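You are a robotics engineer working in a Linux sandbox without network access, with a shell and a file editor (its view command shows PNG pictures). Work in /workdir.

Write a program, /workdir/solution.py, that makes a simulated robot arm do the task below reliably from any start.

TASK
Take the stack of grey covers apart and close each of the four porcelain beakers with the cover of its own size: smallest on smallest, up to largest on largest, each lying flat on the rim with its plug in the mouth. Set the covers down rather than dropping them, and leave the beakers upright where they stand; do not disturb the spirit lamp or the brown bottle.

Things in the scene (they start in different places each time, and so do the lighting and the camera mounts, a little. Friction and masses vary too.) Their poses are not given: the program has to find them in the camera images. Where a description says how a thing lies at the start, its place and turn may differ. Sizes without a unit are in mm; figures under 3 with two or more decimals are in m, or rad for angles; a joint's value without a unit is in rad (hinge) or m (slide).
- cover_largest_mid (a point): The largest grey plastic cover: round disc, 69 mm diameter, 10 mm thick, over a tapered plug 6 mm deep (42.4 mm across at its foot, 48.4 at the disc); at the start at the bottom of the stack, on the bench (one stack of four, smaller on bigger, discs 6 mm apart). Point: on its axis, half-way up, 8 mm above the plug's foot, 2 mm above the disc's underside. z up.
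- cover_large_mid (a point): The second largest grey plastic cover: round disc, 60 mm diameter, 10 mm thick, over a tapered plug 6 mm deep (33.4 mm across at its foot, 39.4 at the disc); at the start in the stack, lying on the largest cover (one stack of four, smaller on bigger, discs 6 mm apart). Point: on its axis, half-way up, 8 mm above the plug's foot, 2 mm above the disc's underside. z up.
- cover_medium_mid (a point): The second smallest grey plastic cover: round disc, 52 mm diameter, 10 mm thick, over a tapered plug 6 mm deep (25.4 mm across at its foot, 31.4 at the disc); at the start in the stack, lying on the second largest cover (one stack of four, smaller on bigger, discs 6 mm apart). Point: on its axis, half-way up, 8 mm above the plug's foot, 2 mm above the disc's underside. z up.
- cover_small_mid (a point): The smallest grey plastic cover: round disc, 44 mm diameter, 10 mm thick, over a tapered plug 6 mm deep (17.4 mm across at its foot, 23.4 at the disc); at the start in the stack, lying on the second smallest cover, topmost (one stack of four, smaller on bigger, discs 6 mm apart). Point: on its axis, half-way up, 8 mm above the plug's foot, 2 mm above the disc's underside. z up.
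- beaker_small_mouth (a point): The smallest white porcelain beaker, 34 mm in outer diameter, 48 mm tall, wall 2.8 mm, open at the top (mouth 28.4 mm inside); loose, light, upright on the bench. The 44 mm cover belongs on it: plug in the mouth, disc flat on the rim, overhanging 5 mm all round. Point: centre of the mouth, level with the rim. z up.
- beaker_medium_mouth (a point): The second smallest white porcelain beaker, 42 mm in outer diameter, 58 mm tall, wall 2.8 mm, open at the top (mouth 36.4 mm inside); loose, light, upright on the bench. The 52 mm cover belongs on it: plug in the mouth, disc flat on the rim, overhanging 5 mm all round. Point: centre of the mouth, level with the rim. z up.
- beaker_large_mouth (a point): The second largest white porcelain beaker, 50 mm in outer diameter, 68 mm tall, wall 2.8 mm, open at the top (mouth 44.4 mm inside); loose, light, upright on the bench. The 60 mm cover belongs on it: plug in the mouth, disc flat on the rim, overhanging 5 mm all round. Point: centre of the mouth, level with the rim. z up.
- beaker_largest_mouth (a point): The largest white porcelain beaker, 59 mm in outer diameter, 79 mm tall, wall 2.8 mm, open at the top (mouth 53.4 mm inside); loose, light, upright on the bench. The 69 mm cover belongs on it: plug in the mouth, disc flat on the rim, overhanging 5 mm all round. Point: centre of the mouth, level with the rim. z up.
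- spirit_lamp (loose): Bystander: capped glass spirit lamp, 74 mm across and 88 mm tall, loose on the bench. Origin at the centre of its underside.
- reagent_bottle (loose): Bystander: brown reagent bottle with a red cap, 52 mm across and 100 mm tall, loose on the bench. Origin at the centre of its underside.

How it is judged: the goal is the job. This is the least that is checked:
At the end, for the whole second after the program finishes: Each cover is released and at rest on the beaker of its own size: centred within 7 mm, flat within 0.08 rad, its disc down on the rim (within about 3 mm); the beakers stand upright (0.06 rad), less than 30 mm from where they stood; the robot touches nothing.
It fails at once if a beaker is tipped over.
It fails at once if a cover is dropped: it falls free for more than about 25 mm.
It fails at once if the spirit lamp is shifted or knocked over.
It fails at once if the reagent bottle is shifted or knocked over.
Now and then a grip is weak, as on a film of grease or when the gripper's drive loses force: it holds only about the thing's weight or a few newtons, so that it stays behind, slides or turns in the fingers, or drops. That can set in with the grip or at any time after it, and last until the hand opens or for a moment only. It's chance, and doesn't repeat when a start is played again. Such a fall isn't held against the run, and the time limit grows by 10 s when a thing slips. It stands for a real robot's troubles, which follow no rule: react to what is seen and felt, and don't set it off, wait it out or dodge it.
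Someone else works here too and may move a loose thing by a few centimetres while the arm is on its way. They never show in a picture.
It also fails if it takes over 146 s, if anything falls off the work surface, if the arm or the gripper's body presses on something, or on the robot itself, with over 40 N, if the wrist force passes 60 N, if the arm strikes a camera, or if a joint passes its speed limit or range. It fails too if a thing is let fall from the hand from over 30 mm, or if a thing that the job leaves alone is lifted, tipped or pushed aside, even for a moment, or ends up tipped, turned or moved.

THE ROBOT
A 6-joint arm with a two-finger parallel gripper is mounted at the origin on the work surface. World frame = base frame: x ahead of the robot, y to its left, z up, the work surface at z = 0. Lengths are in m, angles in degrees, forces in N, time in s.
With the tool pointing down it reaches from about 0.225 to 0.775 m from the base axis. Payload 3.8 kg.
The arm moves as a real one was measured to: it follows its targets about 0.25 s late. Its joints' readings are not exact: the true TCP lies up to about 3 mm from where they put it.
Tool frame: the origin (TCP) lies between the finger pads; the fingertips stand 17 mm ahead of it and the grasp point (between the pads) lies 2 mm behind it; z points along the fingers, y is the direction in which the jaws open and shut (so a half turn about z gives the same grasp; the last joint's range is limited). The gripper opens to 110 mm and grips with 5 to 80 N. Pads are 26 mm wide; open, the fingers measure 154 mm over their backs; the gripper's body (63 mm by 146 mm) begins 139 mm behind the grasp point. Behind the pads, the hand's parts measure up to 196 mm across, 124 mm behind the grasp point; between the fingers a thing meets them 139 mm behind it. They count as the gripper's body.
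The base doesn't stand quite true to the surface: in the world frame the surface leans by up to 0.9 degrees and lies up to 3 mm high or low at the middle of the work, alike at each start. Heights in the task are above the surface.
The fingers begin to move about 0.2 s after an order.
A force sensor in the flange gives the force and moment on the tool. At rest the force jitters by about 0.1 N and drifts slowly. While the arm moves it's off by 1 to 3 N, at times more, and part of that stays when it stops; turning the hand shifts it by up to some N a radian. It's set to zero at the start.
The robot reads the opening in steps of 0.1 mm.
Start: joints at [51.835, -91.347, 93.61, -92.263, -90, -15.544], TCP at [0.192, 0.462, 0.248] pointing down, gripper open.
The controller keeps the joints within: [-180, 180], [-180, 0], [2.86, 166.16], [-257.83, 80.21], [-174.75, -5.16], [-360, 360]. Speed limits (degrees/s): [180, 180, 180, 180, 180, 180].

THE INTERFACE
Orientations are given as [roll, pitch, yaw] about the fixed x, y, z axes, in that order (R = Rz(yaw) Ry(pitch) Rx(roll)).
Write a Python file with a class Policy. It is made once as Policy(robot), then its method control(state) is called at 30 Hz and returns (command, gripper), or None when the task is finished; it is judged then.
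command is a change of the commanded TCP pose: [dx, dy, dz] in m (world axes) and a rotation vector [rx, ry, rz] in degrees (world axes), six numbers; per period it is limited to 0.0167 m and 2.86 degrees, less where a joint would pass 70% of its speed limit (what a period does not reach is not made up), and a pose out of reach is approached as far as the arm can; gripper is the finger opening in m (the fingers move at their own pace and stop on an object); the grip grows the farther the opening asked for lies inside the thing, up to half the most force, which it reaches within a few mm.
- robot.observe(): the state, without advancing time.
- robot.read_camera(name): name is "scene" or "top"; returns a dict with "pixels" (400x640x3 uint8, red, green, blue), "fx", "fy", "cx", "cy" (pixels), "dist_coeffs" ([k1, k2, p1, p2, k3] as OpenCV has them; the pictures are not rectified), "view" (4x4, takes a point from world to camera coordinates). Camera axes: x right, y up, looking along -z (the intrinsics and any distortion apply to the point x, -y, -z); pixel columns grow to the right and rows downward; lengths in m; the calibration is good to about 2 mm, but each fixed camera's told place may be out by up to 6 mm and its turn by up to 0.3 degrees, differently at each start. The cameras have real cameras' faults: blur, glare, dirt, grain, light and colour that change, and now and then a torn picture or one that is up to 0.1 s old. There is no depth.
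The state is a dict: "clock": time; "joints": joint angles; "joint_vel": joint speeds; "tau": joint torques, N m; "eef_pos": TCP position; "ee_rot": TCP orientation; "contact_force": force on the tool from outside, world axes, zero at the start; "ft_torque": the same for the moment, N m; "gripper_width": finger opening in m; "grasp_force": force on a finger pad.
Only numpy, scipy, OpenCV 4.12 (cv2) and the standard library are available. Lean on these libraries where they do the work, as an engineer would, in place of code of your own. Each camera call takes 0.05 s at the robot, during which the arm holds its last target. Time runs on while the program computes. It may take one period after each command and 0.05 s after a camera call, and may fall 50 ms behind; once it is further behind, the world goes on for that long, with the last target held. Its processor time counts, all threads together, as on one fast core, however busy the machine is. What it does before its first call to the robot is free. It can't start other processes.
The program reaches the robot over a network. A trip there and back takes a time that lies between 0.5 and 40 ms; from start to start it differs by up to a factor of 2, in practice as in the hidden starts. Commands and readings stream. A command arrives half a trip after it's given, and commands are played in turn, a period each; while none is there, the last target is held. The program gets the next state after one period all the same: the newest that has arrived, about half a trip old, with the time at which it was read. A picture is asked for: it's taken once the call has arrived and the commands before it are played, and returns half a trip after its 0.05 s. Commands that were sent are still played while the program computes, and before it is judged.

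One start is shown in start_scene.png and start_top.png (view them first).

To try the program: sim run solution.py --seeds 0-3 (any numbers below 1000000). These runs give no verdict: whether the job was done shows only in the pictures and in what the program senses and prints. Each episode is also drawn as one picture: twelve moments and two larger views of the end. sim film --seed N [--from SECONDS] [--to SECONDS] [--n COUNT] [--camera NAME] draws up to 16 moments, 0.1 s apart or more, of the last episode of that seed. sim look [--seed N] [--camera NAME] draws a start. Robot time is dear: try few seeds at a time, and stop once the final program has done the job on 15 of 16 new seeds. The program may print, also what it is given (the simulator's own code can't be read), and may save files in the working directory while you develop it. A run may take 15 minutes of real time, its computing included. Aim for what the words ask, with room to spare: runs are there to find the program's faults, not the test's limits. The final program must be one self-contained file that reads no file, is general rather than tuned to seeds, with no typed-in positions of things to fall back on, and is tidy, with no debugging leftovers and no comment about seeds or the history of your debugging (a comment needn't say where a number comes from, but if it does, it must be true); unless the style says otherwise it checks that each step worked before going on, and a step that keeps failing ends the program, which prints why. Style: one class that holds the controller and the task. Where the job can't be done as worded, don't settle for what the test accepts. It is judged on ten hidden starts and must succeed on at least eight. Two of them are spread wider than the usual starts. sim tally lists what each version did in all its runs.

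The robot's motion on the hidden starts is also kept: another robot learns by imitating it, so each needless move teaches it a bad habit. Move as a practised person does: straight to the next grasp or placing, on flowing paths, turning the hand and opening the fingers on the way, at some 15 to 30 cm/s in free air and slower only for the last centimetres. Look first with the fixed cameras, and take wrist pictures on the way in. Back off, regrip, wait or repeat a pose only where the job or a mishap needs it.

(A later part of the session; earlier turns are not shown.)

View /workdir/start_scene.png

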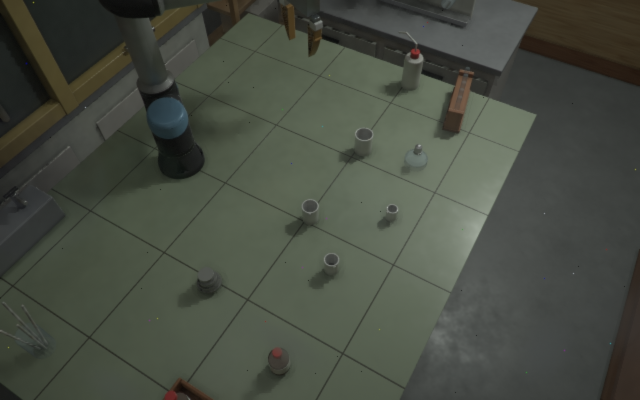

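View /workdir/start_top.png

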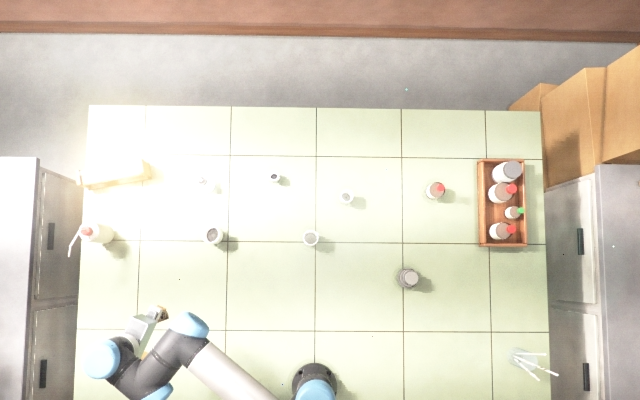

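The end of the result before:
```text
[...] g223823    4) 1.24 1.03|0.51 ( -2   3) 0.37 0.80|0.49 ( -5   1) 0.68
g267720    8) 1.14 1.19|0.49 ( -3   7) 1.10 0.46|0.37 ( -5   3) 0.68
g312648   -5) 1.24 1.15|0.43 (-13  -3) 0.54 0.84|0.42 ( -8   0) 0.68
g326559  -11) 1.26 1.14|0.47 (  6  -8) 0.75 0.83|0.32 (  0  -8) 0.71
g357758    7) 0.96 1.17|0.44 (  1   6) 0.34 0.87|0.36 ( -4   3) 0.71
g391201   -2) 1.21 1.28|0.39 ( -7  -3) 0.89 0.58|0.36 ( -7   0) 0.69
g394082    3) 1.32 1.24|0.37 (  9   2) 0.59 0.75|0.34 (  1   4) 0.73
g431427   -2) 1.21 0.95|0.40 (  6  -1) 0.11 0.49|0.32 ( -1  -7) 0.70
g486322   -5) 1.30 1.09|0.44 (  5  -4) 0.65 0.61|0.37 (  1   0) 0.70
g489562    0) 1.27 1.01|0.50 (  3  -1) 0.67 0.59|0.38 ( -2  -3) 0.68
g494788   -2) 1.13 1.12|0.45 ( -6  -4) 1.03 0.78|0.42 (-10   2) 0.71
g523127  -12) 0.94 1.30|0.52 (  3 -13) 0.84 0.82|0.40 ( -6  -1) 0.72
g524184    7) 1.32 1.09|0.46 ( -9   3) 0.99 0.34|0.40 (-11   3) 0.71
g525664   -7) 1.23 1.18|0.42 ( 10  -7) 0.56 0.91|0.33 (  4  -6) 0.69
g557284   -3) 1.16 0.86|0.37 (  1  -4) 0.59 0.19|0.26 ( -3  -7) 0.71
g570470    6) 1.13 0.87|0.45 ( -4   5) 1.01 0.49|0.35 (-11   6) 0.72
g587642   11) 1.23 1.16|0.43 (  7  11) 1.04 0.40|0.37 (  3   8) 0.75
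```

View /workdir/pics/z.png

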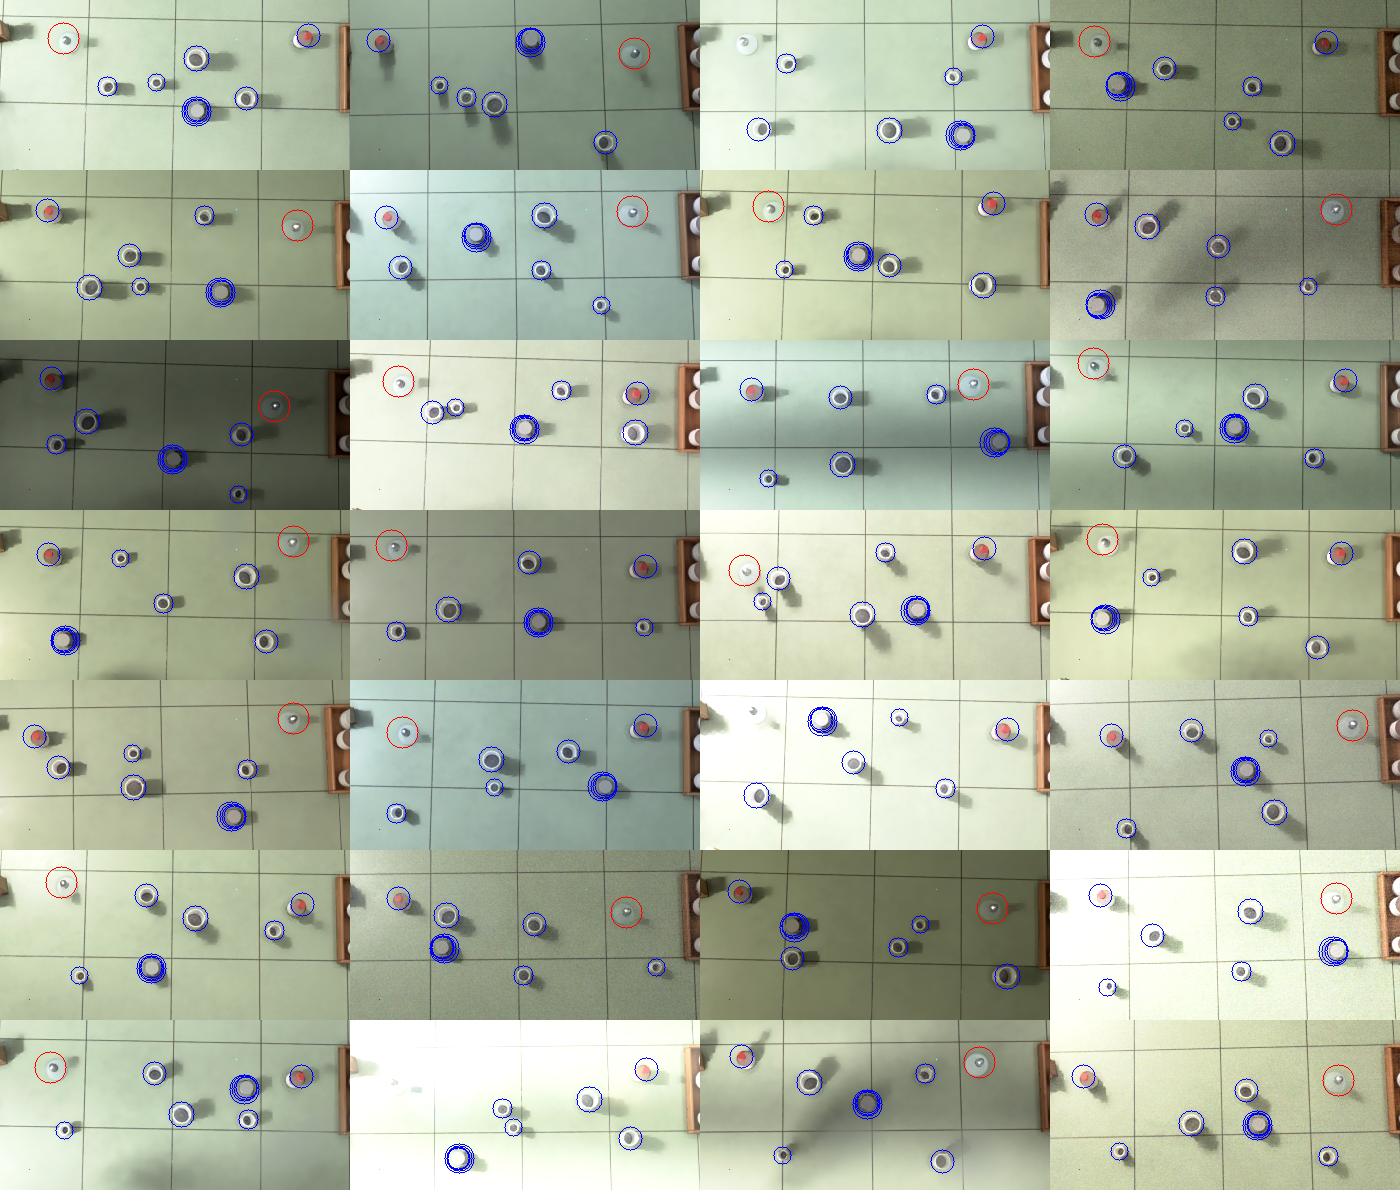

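```bash
cd /workdir; mkdir -p logs; cat > wrap.txt <<'E'

import pickle, time
Base = Policy
class Policy(Base):
    def __init__(s, r):
        super().__init__(r); s.L=[]; s.V=[]; s.E=[]
    def ev(s,*a): s.E.append('%6.2f '%s.state['clock']+' '.join(str(np.round(x,2)) if not isinstance(x,str) else x for x in a))
    def control(s, st):
        c=super().control(st)
        s.L.append((st['clock'],s.hand.copy(),s.target.copy(),s.yaw,s.force,st['gripper_width'],st['grasp_force']))
        if c is None or len(s.L)%300==0 or (s.held is None and s.opening<.05):
            s.dump(c is None)
        return c
    def dump(s,end):
        if not end: return
        key='%d_%d'%tuple(s.key*1e3)
        open('logs/%s.txt'%key,'w').write('\n'.join(s.E)+'\n');pickle.dump((s.L,s.V),open('logs/%s.pkl'%key,'wb'));print('log',key)
    def survey(s):
        super().survey(); s.key=s.covers[0].xy.copy(); s.ev('survey',s.top_shift*1e3,*[t.xy*1e3 for t in s.things if t.xy is not None])
    def picture(s,n,count=1):
        v=super().picture(n,count); s.V.append((s.state,n,{**vars(v),'pixels':v.pixels.astype('uint8')},s.hand.copy(),s.held and s.held.radius)); return v
    def peak(s,a,b):
        r=Base.peak(a,b); s.sc=r[1]; return r
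    def track(s,v,t,*a,**k):
        o=t.xy.copy(); r=super().track(v,t,*a,**k); s.ev('track',t.name,str(r),s.sc,(t.xy-o)*1e3); return r
    def sight_hand(s,v):
        super().sight_hand(v); s.ev('hand',s.sc,s.sightings[-1][1]*1e3,'yaw',np.degrees(s.yaw),'F',s.state['grasp_force'])
        if s.held is not None:
            c=s.hand[:2]+s.camera_error(s.hand[:2])+s.in_hand;z=s.hand[2]+DISC
            m=s.match(v,s.outline(v,s.held,c,z),z,c,(.01,.01),.001,s.hand_shapes()[:3]);xy,sc=Base.peak(m,s.grid(c,m.shape,.001))
            s.ev('   held',sc,(xy-c)*1e3,'in_hand',s.in_hand*1e3)
    def seat(s,xy,h):
        n=len(s.L);r=yield from super().seat(xy,h); s.ev('seat',str(r and round((r-h)*1e3,2)),'corr',(xy-s.L[n-1][2][:2])*1e3); return r
    def search_cover(s,v,c):
        r=super().search_cover(v,c); s.ev('search',str(r),str(c.xy),c.top*1e3,str(c.on and c.on.name)); return r
E
cat solution.py wrap.txt > dev.py; sim run dev.py --seeds 0-2; tail -n 100 logs/*.txt
```

```text
seed 0: ran (37.86 s, 1.41 s of it while the program computed)
  peaks (forces smoothed over 0.04 s; joint_speed as a share of its limit): {'wrist_N': 11.77, 'joint_speed': 0.51}
  printed:
    The medium cover is out of sight.
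    The medium cover is out of sight.
    The medium cover is out of sight.
    Giving up: the medium cover is not on its beaker after 4 tries.
    log 388_-311
seed 1: ran (18.67 s, 0.43 s of it while the program computed)
  peaks (forces smoothed over 0.04 s; joint_speed as a share of its limit): {'wrist_N': 9.54, 'joint_speed': 0.29}
  printed:
    The small cover did not meet the rim where expected.
    The small cover did not meet the rim where expected.
    The small cover did not meet the rim where expected.
    The small cover did not meet the rim where expected.
    Giving up: the rim of the small beaker cannot be felt.
    log 719_-49
seed 2: ran (36.12 s, 0.43 s of it while the program computed)
  peaks (forces smoothed over 0.04 s; joint_speed as a share of its limit): {'wrist_N': 19.83, 'joint_speed': 0.37}
  printed:
    The largest cover slipped from the fingers.
    All four beakers are closed.
    log 558_329
seed 0 drawn, picture: /workdir/pics/film_33_0.png
seed 1 drawn, picture: /workdir/pics/film_33_1.png
seed 2 drawn, picture: /workdir/pics/film_33_2.png
3 run
==> logs/388_-311.txt <==
  0.26 survey [-11.45   2.05] [ 582.48 -286.59] [627.44 260.68] [412.66 346.45] [406.4  -71.62] [ 388.99 -311.28] [ 388.99 -311.28] [ 388.99 -311.28] [ 388.99 -311.28] [ 703.01 -372.95]
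  3.61 track small cover True 1.11 [ 0.75 -0.77]
  4.53 hand 1.51 [-8.86  3.08] yaw -35.76 F 0.0
  4.53 track small cover True 1.14 [-0.09  0.71]
  5.73 hand 1.34 [-9.19  3.28] yaw -35.76 F 40.0
  6.70 track small beaker True 1.46 [-0.04 -0.03]
  7.57 hand 1.47 [-7.16  2.3 ] yaw -49.06 F 40.0
  7.57    held 0.99 [-0.76  1.06] in_hand [ 0.07 -0.05]
  7.57 track small beaker True 1.12 [ 0.58 -0.39]
  8.87 seat 0.1 corr [-1.29  0.49]
  9.37 track small cover True 1.05 [-0.57  1.05]
 10.37 track medium cover True 0.94 [-0.85 -0.66]
 10.87 track medium cover True 1.1 [0.09 0.13]
 12.07 hand 1.31 [-8.67  3.37] yaw -35.72 F 40.0
 14.63 track medium beaker True 0.96 [-0.04  0.17]
 15.43 hand 1.43 [-4.28  8.12] yaw -71.25 F 40.0
 15.43    held 0.61 [-0.7   1.23] in_hand [-0.11  0.08]
 15.43 track medium beaker True 0.98 [ 0.05 -0.38]
 16.73 seat 0.12 corr [-3.   -6.28]
 17.23 track medium cover False 0.46 [0. 0.]
 19.93 track medium beaker False 0.31 [0. 0.]
 19.93 track medium beaker False 0.42 [0. 0.]
 19.93 track large beaker True 1.07 [ 0.18 -0.03]
 19.93 track largest beaker True 1.44 [ 0.04 -0.27]
 19.93 search True [ 0.38833023 -0.31373826] 24.58 None
 22.87 track medium cover False 0.38 [0. 0.]
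 23.53 track medium cover False 0.43 [0. 0.]
 23.60 track medium cover False 0.43 [0. 0.]
 24.07 track medium cover False 0.0 [0. 0.]
 26.47 track medium beaker False 0.33 [0. 0.]
 26.47 track medium beaker False 0.46 [0. 0.]
 26.47 track large beaker True 1.07 [-0.06  0.08]
 26.47 track largest beaker True 1.35 [-0.22  0.29]
 26.47 search True [ 0.38442456 -0.31491256] 27.05 None
 27.85 track medium cover False 0.36 [0. 0.]
 28.48 track medium cover False 0.43 [0. 0.]
 28.55 track medium cover False 0.34 [0. 0.]
 29.02 track medium cover False 0.0 [0. 0.]
 31.38 track medium beaker False 0.31 [0. 0.]
 31.38 track medium beaker False 0.45 [0. 0.]
 31.38 track large beaker True 1.08 [-0.02 -0.04]
 31.38 track largest beaker True 1.33 [ 0.04 -0.09]
 31.38 search True [ 0.38389346 -0.31436584] 29.84 None
 32.76 track medium cover False 0.46 [0. 0.]
 33.39 track medium cover False 0.45 [0. 0.]
 33.46 track medium cover False 0.35 [0. 0.]
 33.92 track medium cover False 0.0 [0. 0.]
 36.29 track medium beaker False 0.33 [0. 0.]
 36.29 track medium beaker False 0.46 [0. 0.]
 36.29 track large beaker True 1.09 [-0.02  0.07]
 36.29 track largest beaker True 1.33 [0.01 0.05]
 36.29 search True [ 0.38727508 -0.31378251] 21.82 None

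==> logs/558_329.txt <==
  0.24 survey [-9.07  5.83] [442.51 -49.24] [ 558.29 -115.77] [613.17 177.19] [ 372.1  -209.95] [558.09 329.73] [558.09 329.73] [558.09 329.73] [558.09 329.73] [ 702.58 -352.63] [696.11 406.74]
  2.17 track small cover True 1.14 [-0.06 -0.06]
  3.13 hand 1.43 [-1.19  9.8 ] yaw -68.01 F 0.0
  3.13 track small cover True 1.12 [0.02 0.1 ]
  4.33 hand 1.38 [-1.07  9.7 ] yaw -68.01 F 40.0
  6.02 track small beaker True 1.41 [0.05 0.2 ]
  6.02 track medium beaker True 1.51 [-0.05 -0.08]
  6.85 hand 1.37 [-2.11  7.71] yaw -51.16 F 40.0
  6.85    held 0.92 [0.5  0.31] in_hand [-0.02  0.05]
  6.85 track small beaker True 1.42 [ 0.24 -0.29]
  8.15 seat 0.1 corr [0.89 1.06]
  8.65 track small cover True 0.85 [ 0.31 -0.51]
 10.35 track medium cover True 0.78 [ 0.54 -1.39]
 10.84 track medium cover True 1.13 [-0.39 -0.21]
 12.03 hand 1.34 [-0.92  9.76] yaw -68.01 F 40.0
 13.97 track medium beaker True 1.05 [-0.15  0.04]
 14.77 hand 1.37 [-1.77  6.85] yaw -54.91 F 40.0
 14.77    held 1.08 [0.04 0.88] in_hand [-0.01  0.03]
 14.77 track medium beaker True 1.48 [ 0.45 -0.44]
 16.07 seat 0.06 corr [0.1  0.47]
 16.57 track medium cover True 1.01 [-0.12  0.45]
 18.39 track large cover True 1.02 [ 0.91 -0.51]
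 18.39 track large beaker True 1.38 [-0.06  0.06]
 18.95 track large cover True 1.17 [-0.15  0.2 ]
 20.11 hand 1.38 [-0.91  9.61] yaw -68.02 F 40.0
 21.07 track large beaker True 0.92 [0.19 0.11]
 21.88 hand 1.3 [-1.77  9.2 ] yaw -67.67 F 40.0
 21.88    held 1.11 [ 0.32 -0.2 ] in_hand [-0.02  0.05]
 21.88 track large beaker True 1.43 [ 0.03 -0.5 ]
 23.18 seat 0.07 corr [ 0.77 -0.07]
 23.68 track large cover True 1.01 [ 1.21 -0.32]
 24.47 track largest cover True 1.17 [-1.63 -0.39]
 25.09 track largest cover True 1.22 [0.03 0.1 ]
 26.26 hand 1.36 [-0.94  9.84] yaw -67.94 F 40.0
 27.23 track largest cover True 1.21 [0.54 0.2 ]
 27.66 track largest cover True 1.21 [-0.05 -0.05]
 28.88 hand 1.35 [-0.93  9.66] yaw -67.97 F 40.0
 31.38 track largest beaker True 0.96 [ 0.11 -0.03]
 32.14 hand 1.4 [-1.94  6.32] yaw -39.83 F 40.0
 32.14    held 0.91 [0.31 0.75] in_hand [-0.01  0.03]
 32.14 track largest beaker True 1.35 [ 0.52 -0.27]
 33.41 seat 0.45 corr [0.51 0.95]
 33.91 track largest cover True 0.81 [0.13 0.69]

==> logs/719_-49.txt <==
  0.26 survey [  7.25 -10.11] [574.4  258.84] [531.43 169.67] [ 373.53 -281.77] [504.48  76.27] [719.85 -49.27] [719.85 -49.27] [719.85 -49.27] [719.85 -49.27] [718.53 447.2 ] [ 660.07 -384.  ]
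  3.36 track small cover True 1.24 [ 0.15 -0.26]
  4.33 hand 1.47 [2.03 0.96] yaw -70.64 F 0.0
  4.33 track small cover True 1.12 [ 0.29 -0.08]
  5.53 hand 1.35 [2.05 0.9 ] yaw -70.64 F 40.0
  7.03 track small beaker False 0.36 [0. 0.]
  7.03 track medium beaker True 0.94 [ 0.31 -0.46]
  7.89 hand 1.33 [2.31 1.07] yaw -68.77 F 3.68
  7.89    held 0.75 [2.73 1.44] in_hand [-0.02  0.06]
  7.89 track small beaker True 1.28 [ 0.25 -0.04]
  9.56 seat None corr [ 0.23 -1.12]
 10.49 hand 1.35 [2.41 0.9 ] yaw -68.78 F 3.68
 10.49    held 0.84 [-0.17  5.52] in_hand [-0.02  0.06]
 10.49 track small beaker True 1.29 [-0.02 -0.12]
 12.16 seat None corr [-0.07 -0.04]
 13.09 hand 1.36 [2.39 0.84] yaw -68.78 F 3.68
 13.09    held 0.84 [2.02 6.14] in_hand [-0.02  0.06]
 13.09 track small beaker True 1.29 [-0.05  0.06]
 14.76 seat None corr [-0.06  0.11]
 15.69 hand 1.35 [2.41 0.83] yaw -68.78 F 3.68
 15.69    held 0.81 [2.36 6.16] in_hand [-0.02  0.06]
 15.69 track small beaker True 1.29 [ 0.1  -0.07]
 17.36 seat None corr [ 0.09 -0.04]
```

```bash
cd /workdir; cat > crops.py <<'E'
import pickle,sys,cv2,numpy as np
L,V=pickle.load(open('logs/%s.pkl'%sys.argv[1],'rb'));t0,t1=map(float,sys.argv[2:4]);T=[]
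for st,n,v,h,r in V:
    if n=='scene' and t0<=st['clock']<=t1:
        u=v['matrix']@v['pose']@np.r_[h,1];u=u[:2]/u[2];im=cv2.getRectSubPix(v['pixels'],(60,60),(u[0],u[1]+5))
        im=cv2.resize(cv2.convertScaleAbs(im[...,::-1],alpha=140/im.mean()),None,fx=5,fy=5,interpolation=cv2.INTER_CUBIC);cv2.putText(im,'%.2f'%st['clock'],(5,20),0,.7,(0,255,255));T.append(im)
T=T[:20];T+=[T[0]*0]*(-len(T)%5)
cv2.imwrite(sys.argv[4],np.vstack([np.hstack(T[i:i+5]) for i in range(0,len(T),5)]))
E
cat > tl.py <<'E'
import pickle,sys,numpy as np
np.set_printoptions(precision=1,suppress=True)
L,V=pickle.load(open('logs/%s.pkl'%sys.argv[1],'rb'));t0,t1=map(float,sys.argv[2:4])
for t,h,g,y,f,w,gf in L[::int(sys.argv[4])]:
    if t0<=t<=t1: print('%.2f'%t,h*1e3,g*1e3,f,'%.1f %.1f'%(w*1e3,gf))
E
python3 crops.py 388_-311 7 18 pics/z.png; python3 crops.py 719_-49 5 18 pics/z2.png; python3 tl.py 719_-49 5.4 10.5 2; echo; python3 tl.py 558_329 26 27.3 2; echo; python3 tl.py 558_329 6.8 9 1
```

View /workdir/pics/z.png

View /workdir/pics/z2.png

View /workdir/pics/film_33_2.png

```text
5.42 [718.3 -50.6  54.2] [718.3 -50.6  54. ] [2.2 4.5 2. ] 40.1 40.0
5.56 [718.3 -50.6  54.2] [718.3 -50.6  57.3] [2.2 4.5 2.7] 40.1 40.0
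5.62 [718.3 -50.6  54.2] [718.3 -50.6  65.1] [2.1 4.6 2.3] 40.1 40.0
5.69 [718.2 -50.5  54.6] [718.3 -50.6  77.3] [ 2.3  4.2 -0. ] 40.1 40.0
5.76 [718.1 -50.5  56.5] [718.2 -50.4  94. ] [ 2.4  4.1 -0.9] 40.1 40.0
5.83 [718.1 -50.5  61.1] [716.4 -46.5 112. ] [ 2.3  3.7 -1.8] 40.1 40.0
5.89 [718.1 -50.5  68.9] [710.9 -35.  125.2] [ 2.1  4.3 -2.3] 40.1 40.0
5.96 [718. -50.  80.] [703.3 -18.8 129.8] [ 1.9  3.  -1.8] 40.1 40.0
6.03 [717.  -47.2  93. ] [695.3  -1.9 130. ] [ 3.6  2.1 -0.3] 40.1 40.0
6.09 [714.2 -40.8 105.2] [687.3  14.9 130. ] [3.2 3.2 0.3] 40.1 40.0
6.16 [709.6 -30.8 114.4] [679.3  31.8 130. ] [3.2 3.1 0.1] 40.1 40.0
6.22 [703.9 -18.2 120.6] [671.4  48.7 130. ] [2.7 4.2 0.6] 40.1 40.0
6.29 [697.2  -3.8 124.4] [663.4  65.6 130. ] [2.9 3.7 0.2] 40.1 40.0
6.36 [690.   11.6 126.8] [655.4  82.5 130. ] [ 2.7  4.3 -0.2] 40.1 40.0
6.42 [682.6  27.6 128.2] [647.4  99.3 130. ] [3.7 4.8 0.1] 38.9 22.5
6.49 [674.9  44.  129. ] [639.5 116.2 130. ] [ 3.1  3.  -0.6] 41.9 4.4
6.56 [667.1  60.6 129.5] [631.5 133.1 130. ] [ 2.8  4.6 -0.3] 42.0 3.7
6.62 [659.3  77.3 129.8] [623.5 150.  130. ] [3.2 3.8 0.2] 42.1 3.7
6.69 [651.3  94.1 129.9] [615.6 166.9 130. ] [1.9 3.1 0.8] 42.1 3.7
6.76 [643.4 110.9 130. ] [607.6 183.7 130. ] [2.7 3.3 0.4] 42.1 3.7
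6.83 [635.5 127.8 130.1] [599.6 200.6 130. ] [ 1.9  4.3 -1. ] 42.1 3.7
6.89 [627.5 144.6 130.1] [591.6 217.5 130. ] [ 2.4  3.1 -0.6] 42.1 3.7
6.96 [611.6 178.3 130.1] [583.7 234.3 128.7] [ 2.3  3.9 -0. ] 42.1 3.7
7.09 [604.  194.1 130. ] [577.1 248.2 121.5] [ 1.7  6.  -0.2] 42.1 3.7
7.16 [597.8 207.  129.8] [573.7 255.5 110.4] [ 1.8  5.1 -0.6] 42.1 3.7
7.22 [591.9 219.3 128.4] [572.5 258.  100.3] [ 2.5  3.4 -0.2] 42.1 3.7
7.29 [586.4 230.9 124.5] [572.2 258.7  93.2] [2.2 3.7 0.8] 42.1 3.7
7.36 [581.8 240.3 118.3] [572.1 258.8  90. ] [1.  4.3 0.9] 42.1 3.7
7.42 [578.4 247.1 111. ] [572.1 258.8  90. ] [ 1.5  4.6 -0.4] 42.1 3.7
7.49 [576.  251.6 104.1] [572.1 258.8  90. ] [ 2.2  4.9 -0. ] 42.1 3.7
7.56 [574.4 254.5  98.9] [572.1 258.8  90. ] [ 2.3  3.9 -0.7] 42.1 3.7
7.62 [573.4 256.2  95.4] [572.1 258.8  90. ] [ 2.8  4.4 -1.1] 42.1 3.7
7.69 [572.9 257.3  93.3] [572.1 258.8  90. ] [ 2.7  4.1 -0.6] 42.1 3.7
7.76 [572.6 257.9  91.9] [572.1 258.8  90. ] [3.1 3.7 0.5] 42.1 3.7
7.83 [572.3 258.5  90.6] [572.2 258.7  88.9] [ 3.   3.7 -0. ] 42.1 3.7
7.96 [572.2 258.6  90.4] [572.3 258.1  83.3] [ 2.9  3.5 -0.1] 42.1 3.7
8.03 [572.2 258.7  90.1] [572.4 257.7  75.3] [2.7 4.  0.5] 42.1 3.7
8.09 [572.3 258.5  88.9] [572.4 257.7  67.8] [2.6 4.  1.4] 42.1 3.7
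8.16 [572.4 258.4  85.8] [572.4 257.7  64. ] [3.5 4.6 0.4] 42.1 3.7
8.22 [572.5 258.2  81.2] [572.4 257.7  62.3] [2.2 4.6 0. ] 42.1 3.7
8.29 [572.4 258.   75.9] [572.4 257.7  60.7] [1.9 3.8 0.7] 42.1 3.7
8.36 [572.3 257.8  71.4] [572.4 257.7  59. ] [ 2.1  3.4 -0.4] 42.1 3.7
8.43 [572.3 257.8  67.7] [572.4 257.7  57.3] [ 1.9  4.  -0.7] 42.1 3.7
8.49 [572.4 257.7  64.9] [572.4 257.7  55.7] [2.9 4.2 0. ] 42.1 3.7
8.56 [572.3 257.7  62.4] [572.4 257.7  54. ] [ 2.1  4.  -0.1] 42.1 3.7
8.62 [572.3 257.7  60.2] [572.4 257.7  52.3] [2.5 4.5 0.2] 42.1 3.7
8.69 [572.3 257.7  58.3] [572.4 257.7  50.7] [ 2.1  4.  -0.2] 42.1 3.7
8.76 [572.3 257.7  56.5] [572.4 257.7  49. ] [ 2.6  4.4 -0.1] 42.1 3.7
8.82 [572.4 257.7  54.7] [572.4 257.7  47.3] [2.  3.8 0.3] 42.1 3.7
8.89 [572.4 257.7  53. ] [572.4 257.7  46.8] [2.2 3.9 0.3] 42.1 3.7
8.96 [572.3 257.7  51.3] [572.4 257.7  46.3] [ 1.7  4.5 -0.6] 42.1 3.7
9.03 [572.3 257.7  49.8] [572.4 257.7  45.7] [ 2.6  3.7 -0.7] 42.1 3.7
9.09 [572.3 257.7  48.6] [572.4 257.7  45.2] [ 2.8  3.8 -0.4] 42.1 3.7
9.16 [572.3 257.7  47.6] [572.4 257.7  44.7] [2.6 3.4 1.1] 42.1 3.7
9.22 [572.3 257.7  46.9] [572.4 257.7  44.1] [2.8 4.1 1. ] 42.1 3.7
9.29 [572.4 257.7  46.2] [572.4 257.7  43.6] [2.  5.1 0.7] 42.1 3.7
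9.36 [572.4 257.7  45.6] [572.4 257.7  43.1] [2.1 4.2 0.7] 42.1 3.7
9.43 [572.4 257.7  45. ] [572.4 257.7  42.5] [1.9 4.3 0.3] 42.1 3.7
9.49 [572.4 257.7  44.4] [572.4 257.7  42. ] [2.4 4.2 0.4] 42.1 3.7
9.56 [572.4 257.7  43.8] [572.4 257.7  42.8] [2.7 4.2 1. ] 42.1 3.7
9.62 [572.4 257.7  43.3] [572.4 257.7  48.4] [2.5 4.2 1.3] 42.1 3.7
9.69 [572.3 257.7  42.9] [572.4 257.7  58.4] [3.1 4.6 0.6] 42.1 3.7
9.76 [572.2 257.6  43.6] [572.4 257.7  71.3] [ 2.3  4.2 -0.3] 42.1 3.7
9.82 [572.1 257.6  46.6] [572.4 257.7  81.2] [ 2.5  4.1 -1.3] 42.1 3.7
9.89 [572.2 257.7  52.4] [572.4 257.7  87.7] [ 2.4  4.2 -1.6] 42.1 3.7
9.96 [572.4 257.7  60.2] [572.4 257.7  90. ] [ 2.4  3.5 -1.4] 42.1 3.7
10.03 [572.6 257.7  68.5] [572.4 257.7  90. ] [2.6 4.1 0.1] 42.1 3.7
10.09 [572.7 257.8  75.8] [572.4 257.7  90. ] [3.  4.3 0. ] 42.1 3.7
10.16 [572.7 257.8  81.1] [572.4 257.7  90. ] [2.7 3.4 0.6] 42.1 3.7
10.22 [572.6 257.7  84.6] [572.4 257.7  90. ] [ 2.6  3.8 -0.7] 42.1 3.7
10.29 [572.5 257.7  86.7] [572.4 257.7  90. ] [ 3.1  3.9 -0.3] 42.1 3.7
10.36 [572.5 257.7  88.1] [572.4 257.7  90. ] [ 2.6  4.1 -0.3] 42.1 3.7
10.43 [572.4 257.7  89.3] [572.3 257.7  88.9] [ 2.7  4.4 -0.1] 42.1 3.7

26.06 [558.4 317.9   6.4] [558.4 317.9   6. ] [0.8 1.6 0.3] 81.4 0.0
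26.12 [558.4 317.9   6.2] [558.4 317.9   6. ] [1.  0.9 1. ] 66.3 14.7
26.19 [558.4 317.9   6.2] [558.4 317.9   7.1] [0.4 0.7 2.4] 65.4 40.0
26.32 [558.4 317.9   6.2] [558.4 317.9  12.7] [0.2 0.9 1.7] 64.4 22.4
26.39 [558.4 317.9   6.3] [558.4 317.9  22.7] [ 0.4  0.7 -0.5] 67.7 2.4
26.46 [558.2 317.8   7.6] [558.4 317.9  37.1] [ 0.7  0.7 -1.3] 67.9 1.7
26.52 [558.2 317.8  11.1] [558.4 317.9  55.3] [ 0.   0.6 -1.8] 67.6 1.6
26.59 [558.2 317.8  17.6] [558.4 317.9  74. ] [-0.2  1.  -1.3] 64.2 0.0
26.66 [558.4 317.9  27.6] [558.4 317.9  74. ] [ 0.5  1.8 -1.3] 61.8 0.0
26.73 [558.8 318.   40.4] [558.4 317.9  74. ] [-0.7  1.3 -0.4] 61.1 0.0
26.79 [559.1 318.1  52.1] [558.4 317.9  74. ] [0.5 1.1 2.1] 61.0 0.0
26.86 [559.1 318.1  60.4] [558.4 317.9  74. ] [-0.3  0.6  0.5] 64.1 0.0
26.93 [558.9 318.1  65.7] [558.4 317.9  74. ] [-0.3  1.3  0. ] 82.4 0.0
26.99 [558.8 318.   69.1] [558.4 317.9  74. ] [-0.5  1.9 -0.5] 90.4 0.0
27.06 [558.6 317.9  71.1] [558.4 317.9  74. ] [ 0.2  1.  -0.2] 92.3 0.0
27.12 [558.5 317.9  72.3] [558.4 317.9  74. ] [-0.2  1.3 -0.8] 92.9 0.0
27.26 [558.4 317.9  73.4] [558.4 317.9  70.7] [-0.1  1.5 -0.2] 93.0 0.0

6.88 [444.1 -57.9  90.6] [444.3 -57.8  86.7] [ 0.8  2.  -0.2] 40.1 40.0
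6.92 [444.1 -57.9  90.4] [444.6 -57.5  83.3] [0.6 2.1 0. ] 40.1 40.0
6.95 [444.1 -58.   90.3] [444.9 -57.1  79.3] [ 0.3  2.1 -0.2] 40.1 40.0
6.98 [444.1 -58.   90. ] [444.9 -57.1  75.4] [0.3 1.9 0.6] 40.1 40.0
7.02 [444.2 -58.   89.5] [444.9 -57.1  71.4] [0.2 1.5 1. ] 40.1 40.0
7.05 [444.3 -57.9  88.6] [444.9 -57.1  67.8] [-0.2  1.6  0.7] 40.1 40.0
7.08 [444.4 -57.8  87.1] [444.9 -57.1  65.2] [-0.6  1.8  0.4] 40.1 40.0
7.12 [444.6 -57.7  85.2] [444.9 -57.1  64. ] [0.2 2.  0.7] 40.1 40.0
7.15 [444.7 -57.7  83. ] [444.9 -57.1  63.2] [0.4 2.3 1. ] 40.1 40.0
7.18 [444.8 -57.6  80.5] [444.9 -57.1  62.3] [-0.9  1.9  0.9] 40.1 40.0
7.22 [444.8 -57.5  77.9] [444.9 -57.1  61.5] [-0.3  2.2 -0.2] 40.1 40.0
7.25 [444.8 -57.4  75.3] [444.9 -57.1  60.7] [-1.   1.6 -0.4] 40.1 40.0
7.28 [444.8 -57.3  73. ] [444.9 -57.1  59.8] [-0.6  1.4  0.2] 40.1 40.0
7.32 [444.9 -57.3  70.9] [444.9 -57.1  59. ] [-1.2  1.6 -0.7] 40.1 40.0
7.35 [444.9 -57.2  69. ] [444.9 -57.1  58.2] [-0.5  2.8 -0.7] 40.1 40.0
7.38 [444.9 -57.2  67.4] [444.9 -57.1  57.3] [ 0.3  2.3 -0.6] 40.1 40.0
7.42 [444.9 -57.2  65.9] [444.9 -57.1  56.5] [ 0.4  1.9 -0.4] 40.1 40.0
7.45 [444.9 -57.2  64.5] [444.9 -57.1  55.7] [-0.2  1.8 -0.7] 40.1 40.0
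7.48 [444.9 -57.1  63.3] [444.9 -57.1  54.8] [-0.6  2.1 -0.7] 40.1 40.0
7.52 [445.  -57.1  62.2] [444.9 -57.1  54. ] [-0.   1.7 -0.7] 40.1 40.0
7.55 [444.9 -57.1  61.1] [444.9 -57.1  53.2] [-0.6  1.4  0. ] 40.1 40.0
7.58 [444.9 -57.1  60. ] [444.9 -57.1  52.3] [-0.   1.8  0.2] 40.1 40.0
7.62 [444.9 -57.1  59. ] [444.9 -57.1  51.5] [-0.1  1.2  0.1] 40.1 40.0
7.65 [444.9 -57.1  58.1] [444.9 -57.1  50.7] [-0.6  1.4 -0.5] 40.1 40.0
7.68 [444.9 -57.1  57.2] [444.9 -57.1  49.8] [-0.2  0.9 -0.4] 40.1 40.0
7.72 [444.9 -57.1  56.3] [444.9 -57.1  49. ] [ 0.3  1.6 -1.1] 40.1 40.0
7.75 [444.9 -57.1  55.4] [444.9 -57.1  48.2] [-0.   1.8 -0.8] 40.1 40.0
7.78 [444.9 -57.1  54.5] [444.9 -57.1  47.3] [-0.8  2.1 -0.5] 40.1 40.0
7.82 [444.9 -57.1  53.6] [444.9 -57.1  47.1] [-0.3  2.1 -0.3] 40.1 40.0
7.85 [444.9 -57.1  52.8] [444.9 -57.1  46.8] [-0.5  1.9 -0.4] 40.1 40.0
7.88 [444.9 -57.1  51.9] [444.9 -57.1  46.5] [-0.5  1.2 -0.4] 40.1 40.0
7.92 [444.9 -57.1  51.1] [444.9 -57.1  46.3] [-0.1  1.3 -0.3] 40.1 40.0
7.95 [444.9 -57.1  50.3] [444.9 -57.1  46. ] [-0.5  1.3  0.1] 40.1 40.0
7.98 [444.9 -57.1  49.6] [444.9 -57.1  45.7] [0.1 1.4 0. ] 40.1 40.0
8.02 [444.9 -57.1  49. ] [444.9 -57.1  45.5] [0.2 1.2 0.2] 40.1 40.0
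8.05 [444.9 -57.1  48.5] [444.9 -57.1  45.2] [0.3 2.  0.2] 40.1 40.0
8.08 [445.  -57.1  48.1] [444.9 -57.1  51.1] [-2.4  3.  12.4] 40.1 40.0
8.12 [445.3 -57.3  48. ] [444.9 -57.1  51.1] [-3.8  3.5 18.5] 40.1 40.0
8.15 [445.5 -57.4  47.9] [444.9 -57.1  48.4] [-4.6  3.3 22.9] 40.1 40.0
8.18 [445.6 -57.5  48. ] [444.9 -57.1  48.4] [-2.9  3.1 18.1] 40.1 40.0
8.22 [445.5 -57.3  48.1] [444.9 -57.1  48.4] [-1.7  2.7  8.5] 40.1 40.0
8.25 [445.3 -57.2  48.3] [444.9 -57.1  48.4] [-0.9  2.6  3. ] 40.1 40.0
8.28 [445.2 -57.2  48.3] [444.9 -57.1  48.4] [-0.1  1.8  1.7] 40.1 40.0
8.32 [445.1 -57.1  48.3] [444.9 -57.1  48.4] [-0.1  1.8  0.6] 40.1 40.0
8.35 [445.1 -57.1  48.3] [444.9 -57.1  48.4] [-0.1  1.9  0.7] 40.1 40.0
8.38 [445.  -57.1  48.3] [444.9 -57.1  48.4] [-0.5  1.5  0.5] 43.2 0.7
8.42 [445.  -57.1  48.4] [444.9 -57.1  48.4] [-0.2  1.8 -0. ] 50.8 0.0
8.45 [445.  -57.1  48.4] [444.9 -57.1  48.4] [ 0.1  1.7 -0.1] 55.5 0.0
8.48 [444.9 -57.1  48.4] [444.9 -57.1  48.4] [ 0.1  1.7 -0. ] 57.8 0.0
8.52 [444.9 -57.1  48.4] [444.9 -57.1  48.4] [ 0.2  1.6 -0. ] 58.9 0.0
8.55 [444.9 -57.1  48.4] [444.9 -57.1  48.4] [ 0.   1.7 -0.1] 59.4 0.0
8.58 [444.9 -57.1  48.4] [444.9 -57.1  49.5] [ 0.2  1.7 -0.1] 59.7 0.0
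8.68 [444.9 -57.1  48.4] [444.9 -57.1  51.7] [0.2 1.6 0. ] 60.0 0.0
8.72 [444.9 -57.1  48.4] [444.9 -57.1  55.1] [ 0.1  1.6 -0.1] 60.0 0.0
8.75 [444.9 -57.1  48.4] [444.9 -57.1  59.5] [-0.   1.6 -0.4] 60.0 0.0
8.78 [444.9 -57.1  48.6] [444.9 -57.1  65.1] [ 0.2  1.5 -0.8] 60.0 0.0
8.82 [444.8 -57.   49.1] [444.9 -57.1  71.7] [ 0.6  1.1 -0.6] 60.0 0.0
8.85 [444.8 -57.   50. ] [444.9 -57.1  79.5] [ 0.   1.9 -0.4] 60.0 0.0
8.88 [444.8 -57.   51.4] [444.9 -57.1  88.4] [ 0.2  1.9 -1.4] 63.0 0.0
8.92 [444.8 -57.   53.6] [445.1 -56.7  97.7] [ 0.1  1.3 -1.8] 69.3 0.0
8.95 [444.8 -57.   56.4] [445.6 -54.8 106.8] [-0.5  2.2 -2.3] 72.7 0.0
8.98 [444.8 -57.   60.1] [446.8 -51.1 115.2] [-0.2  1.6 -1. ] 74.3 0.0
```

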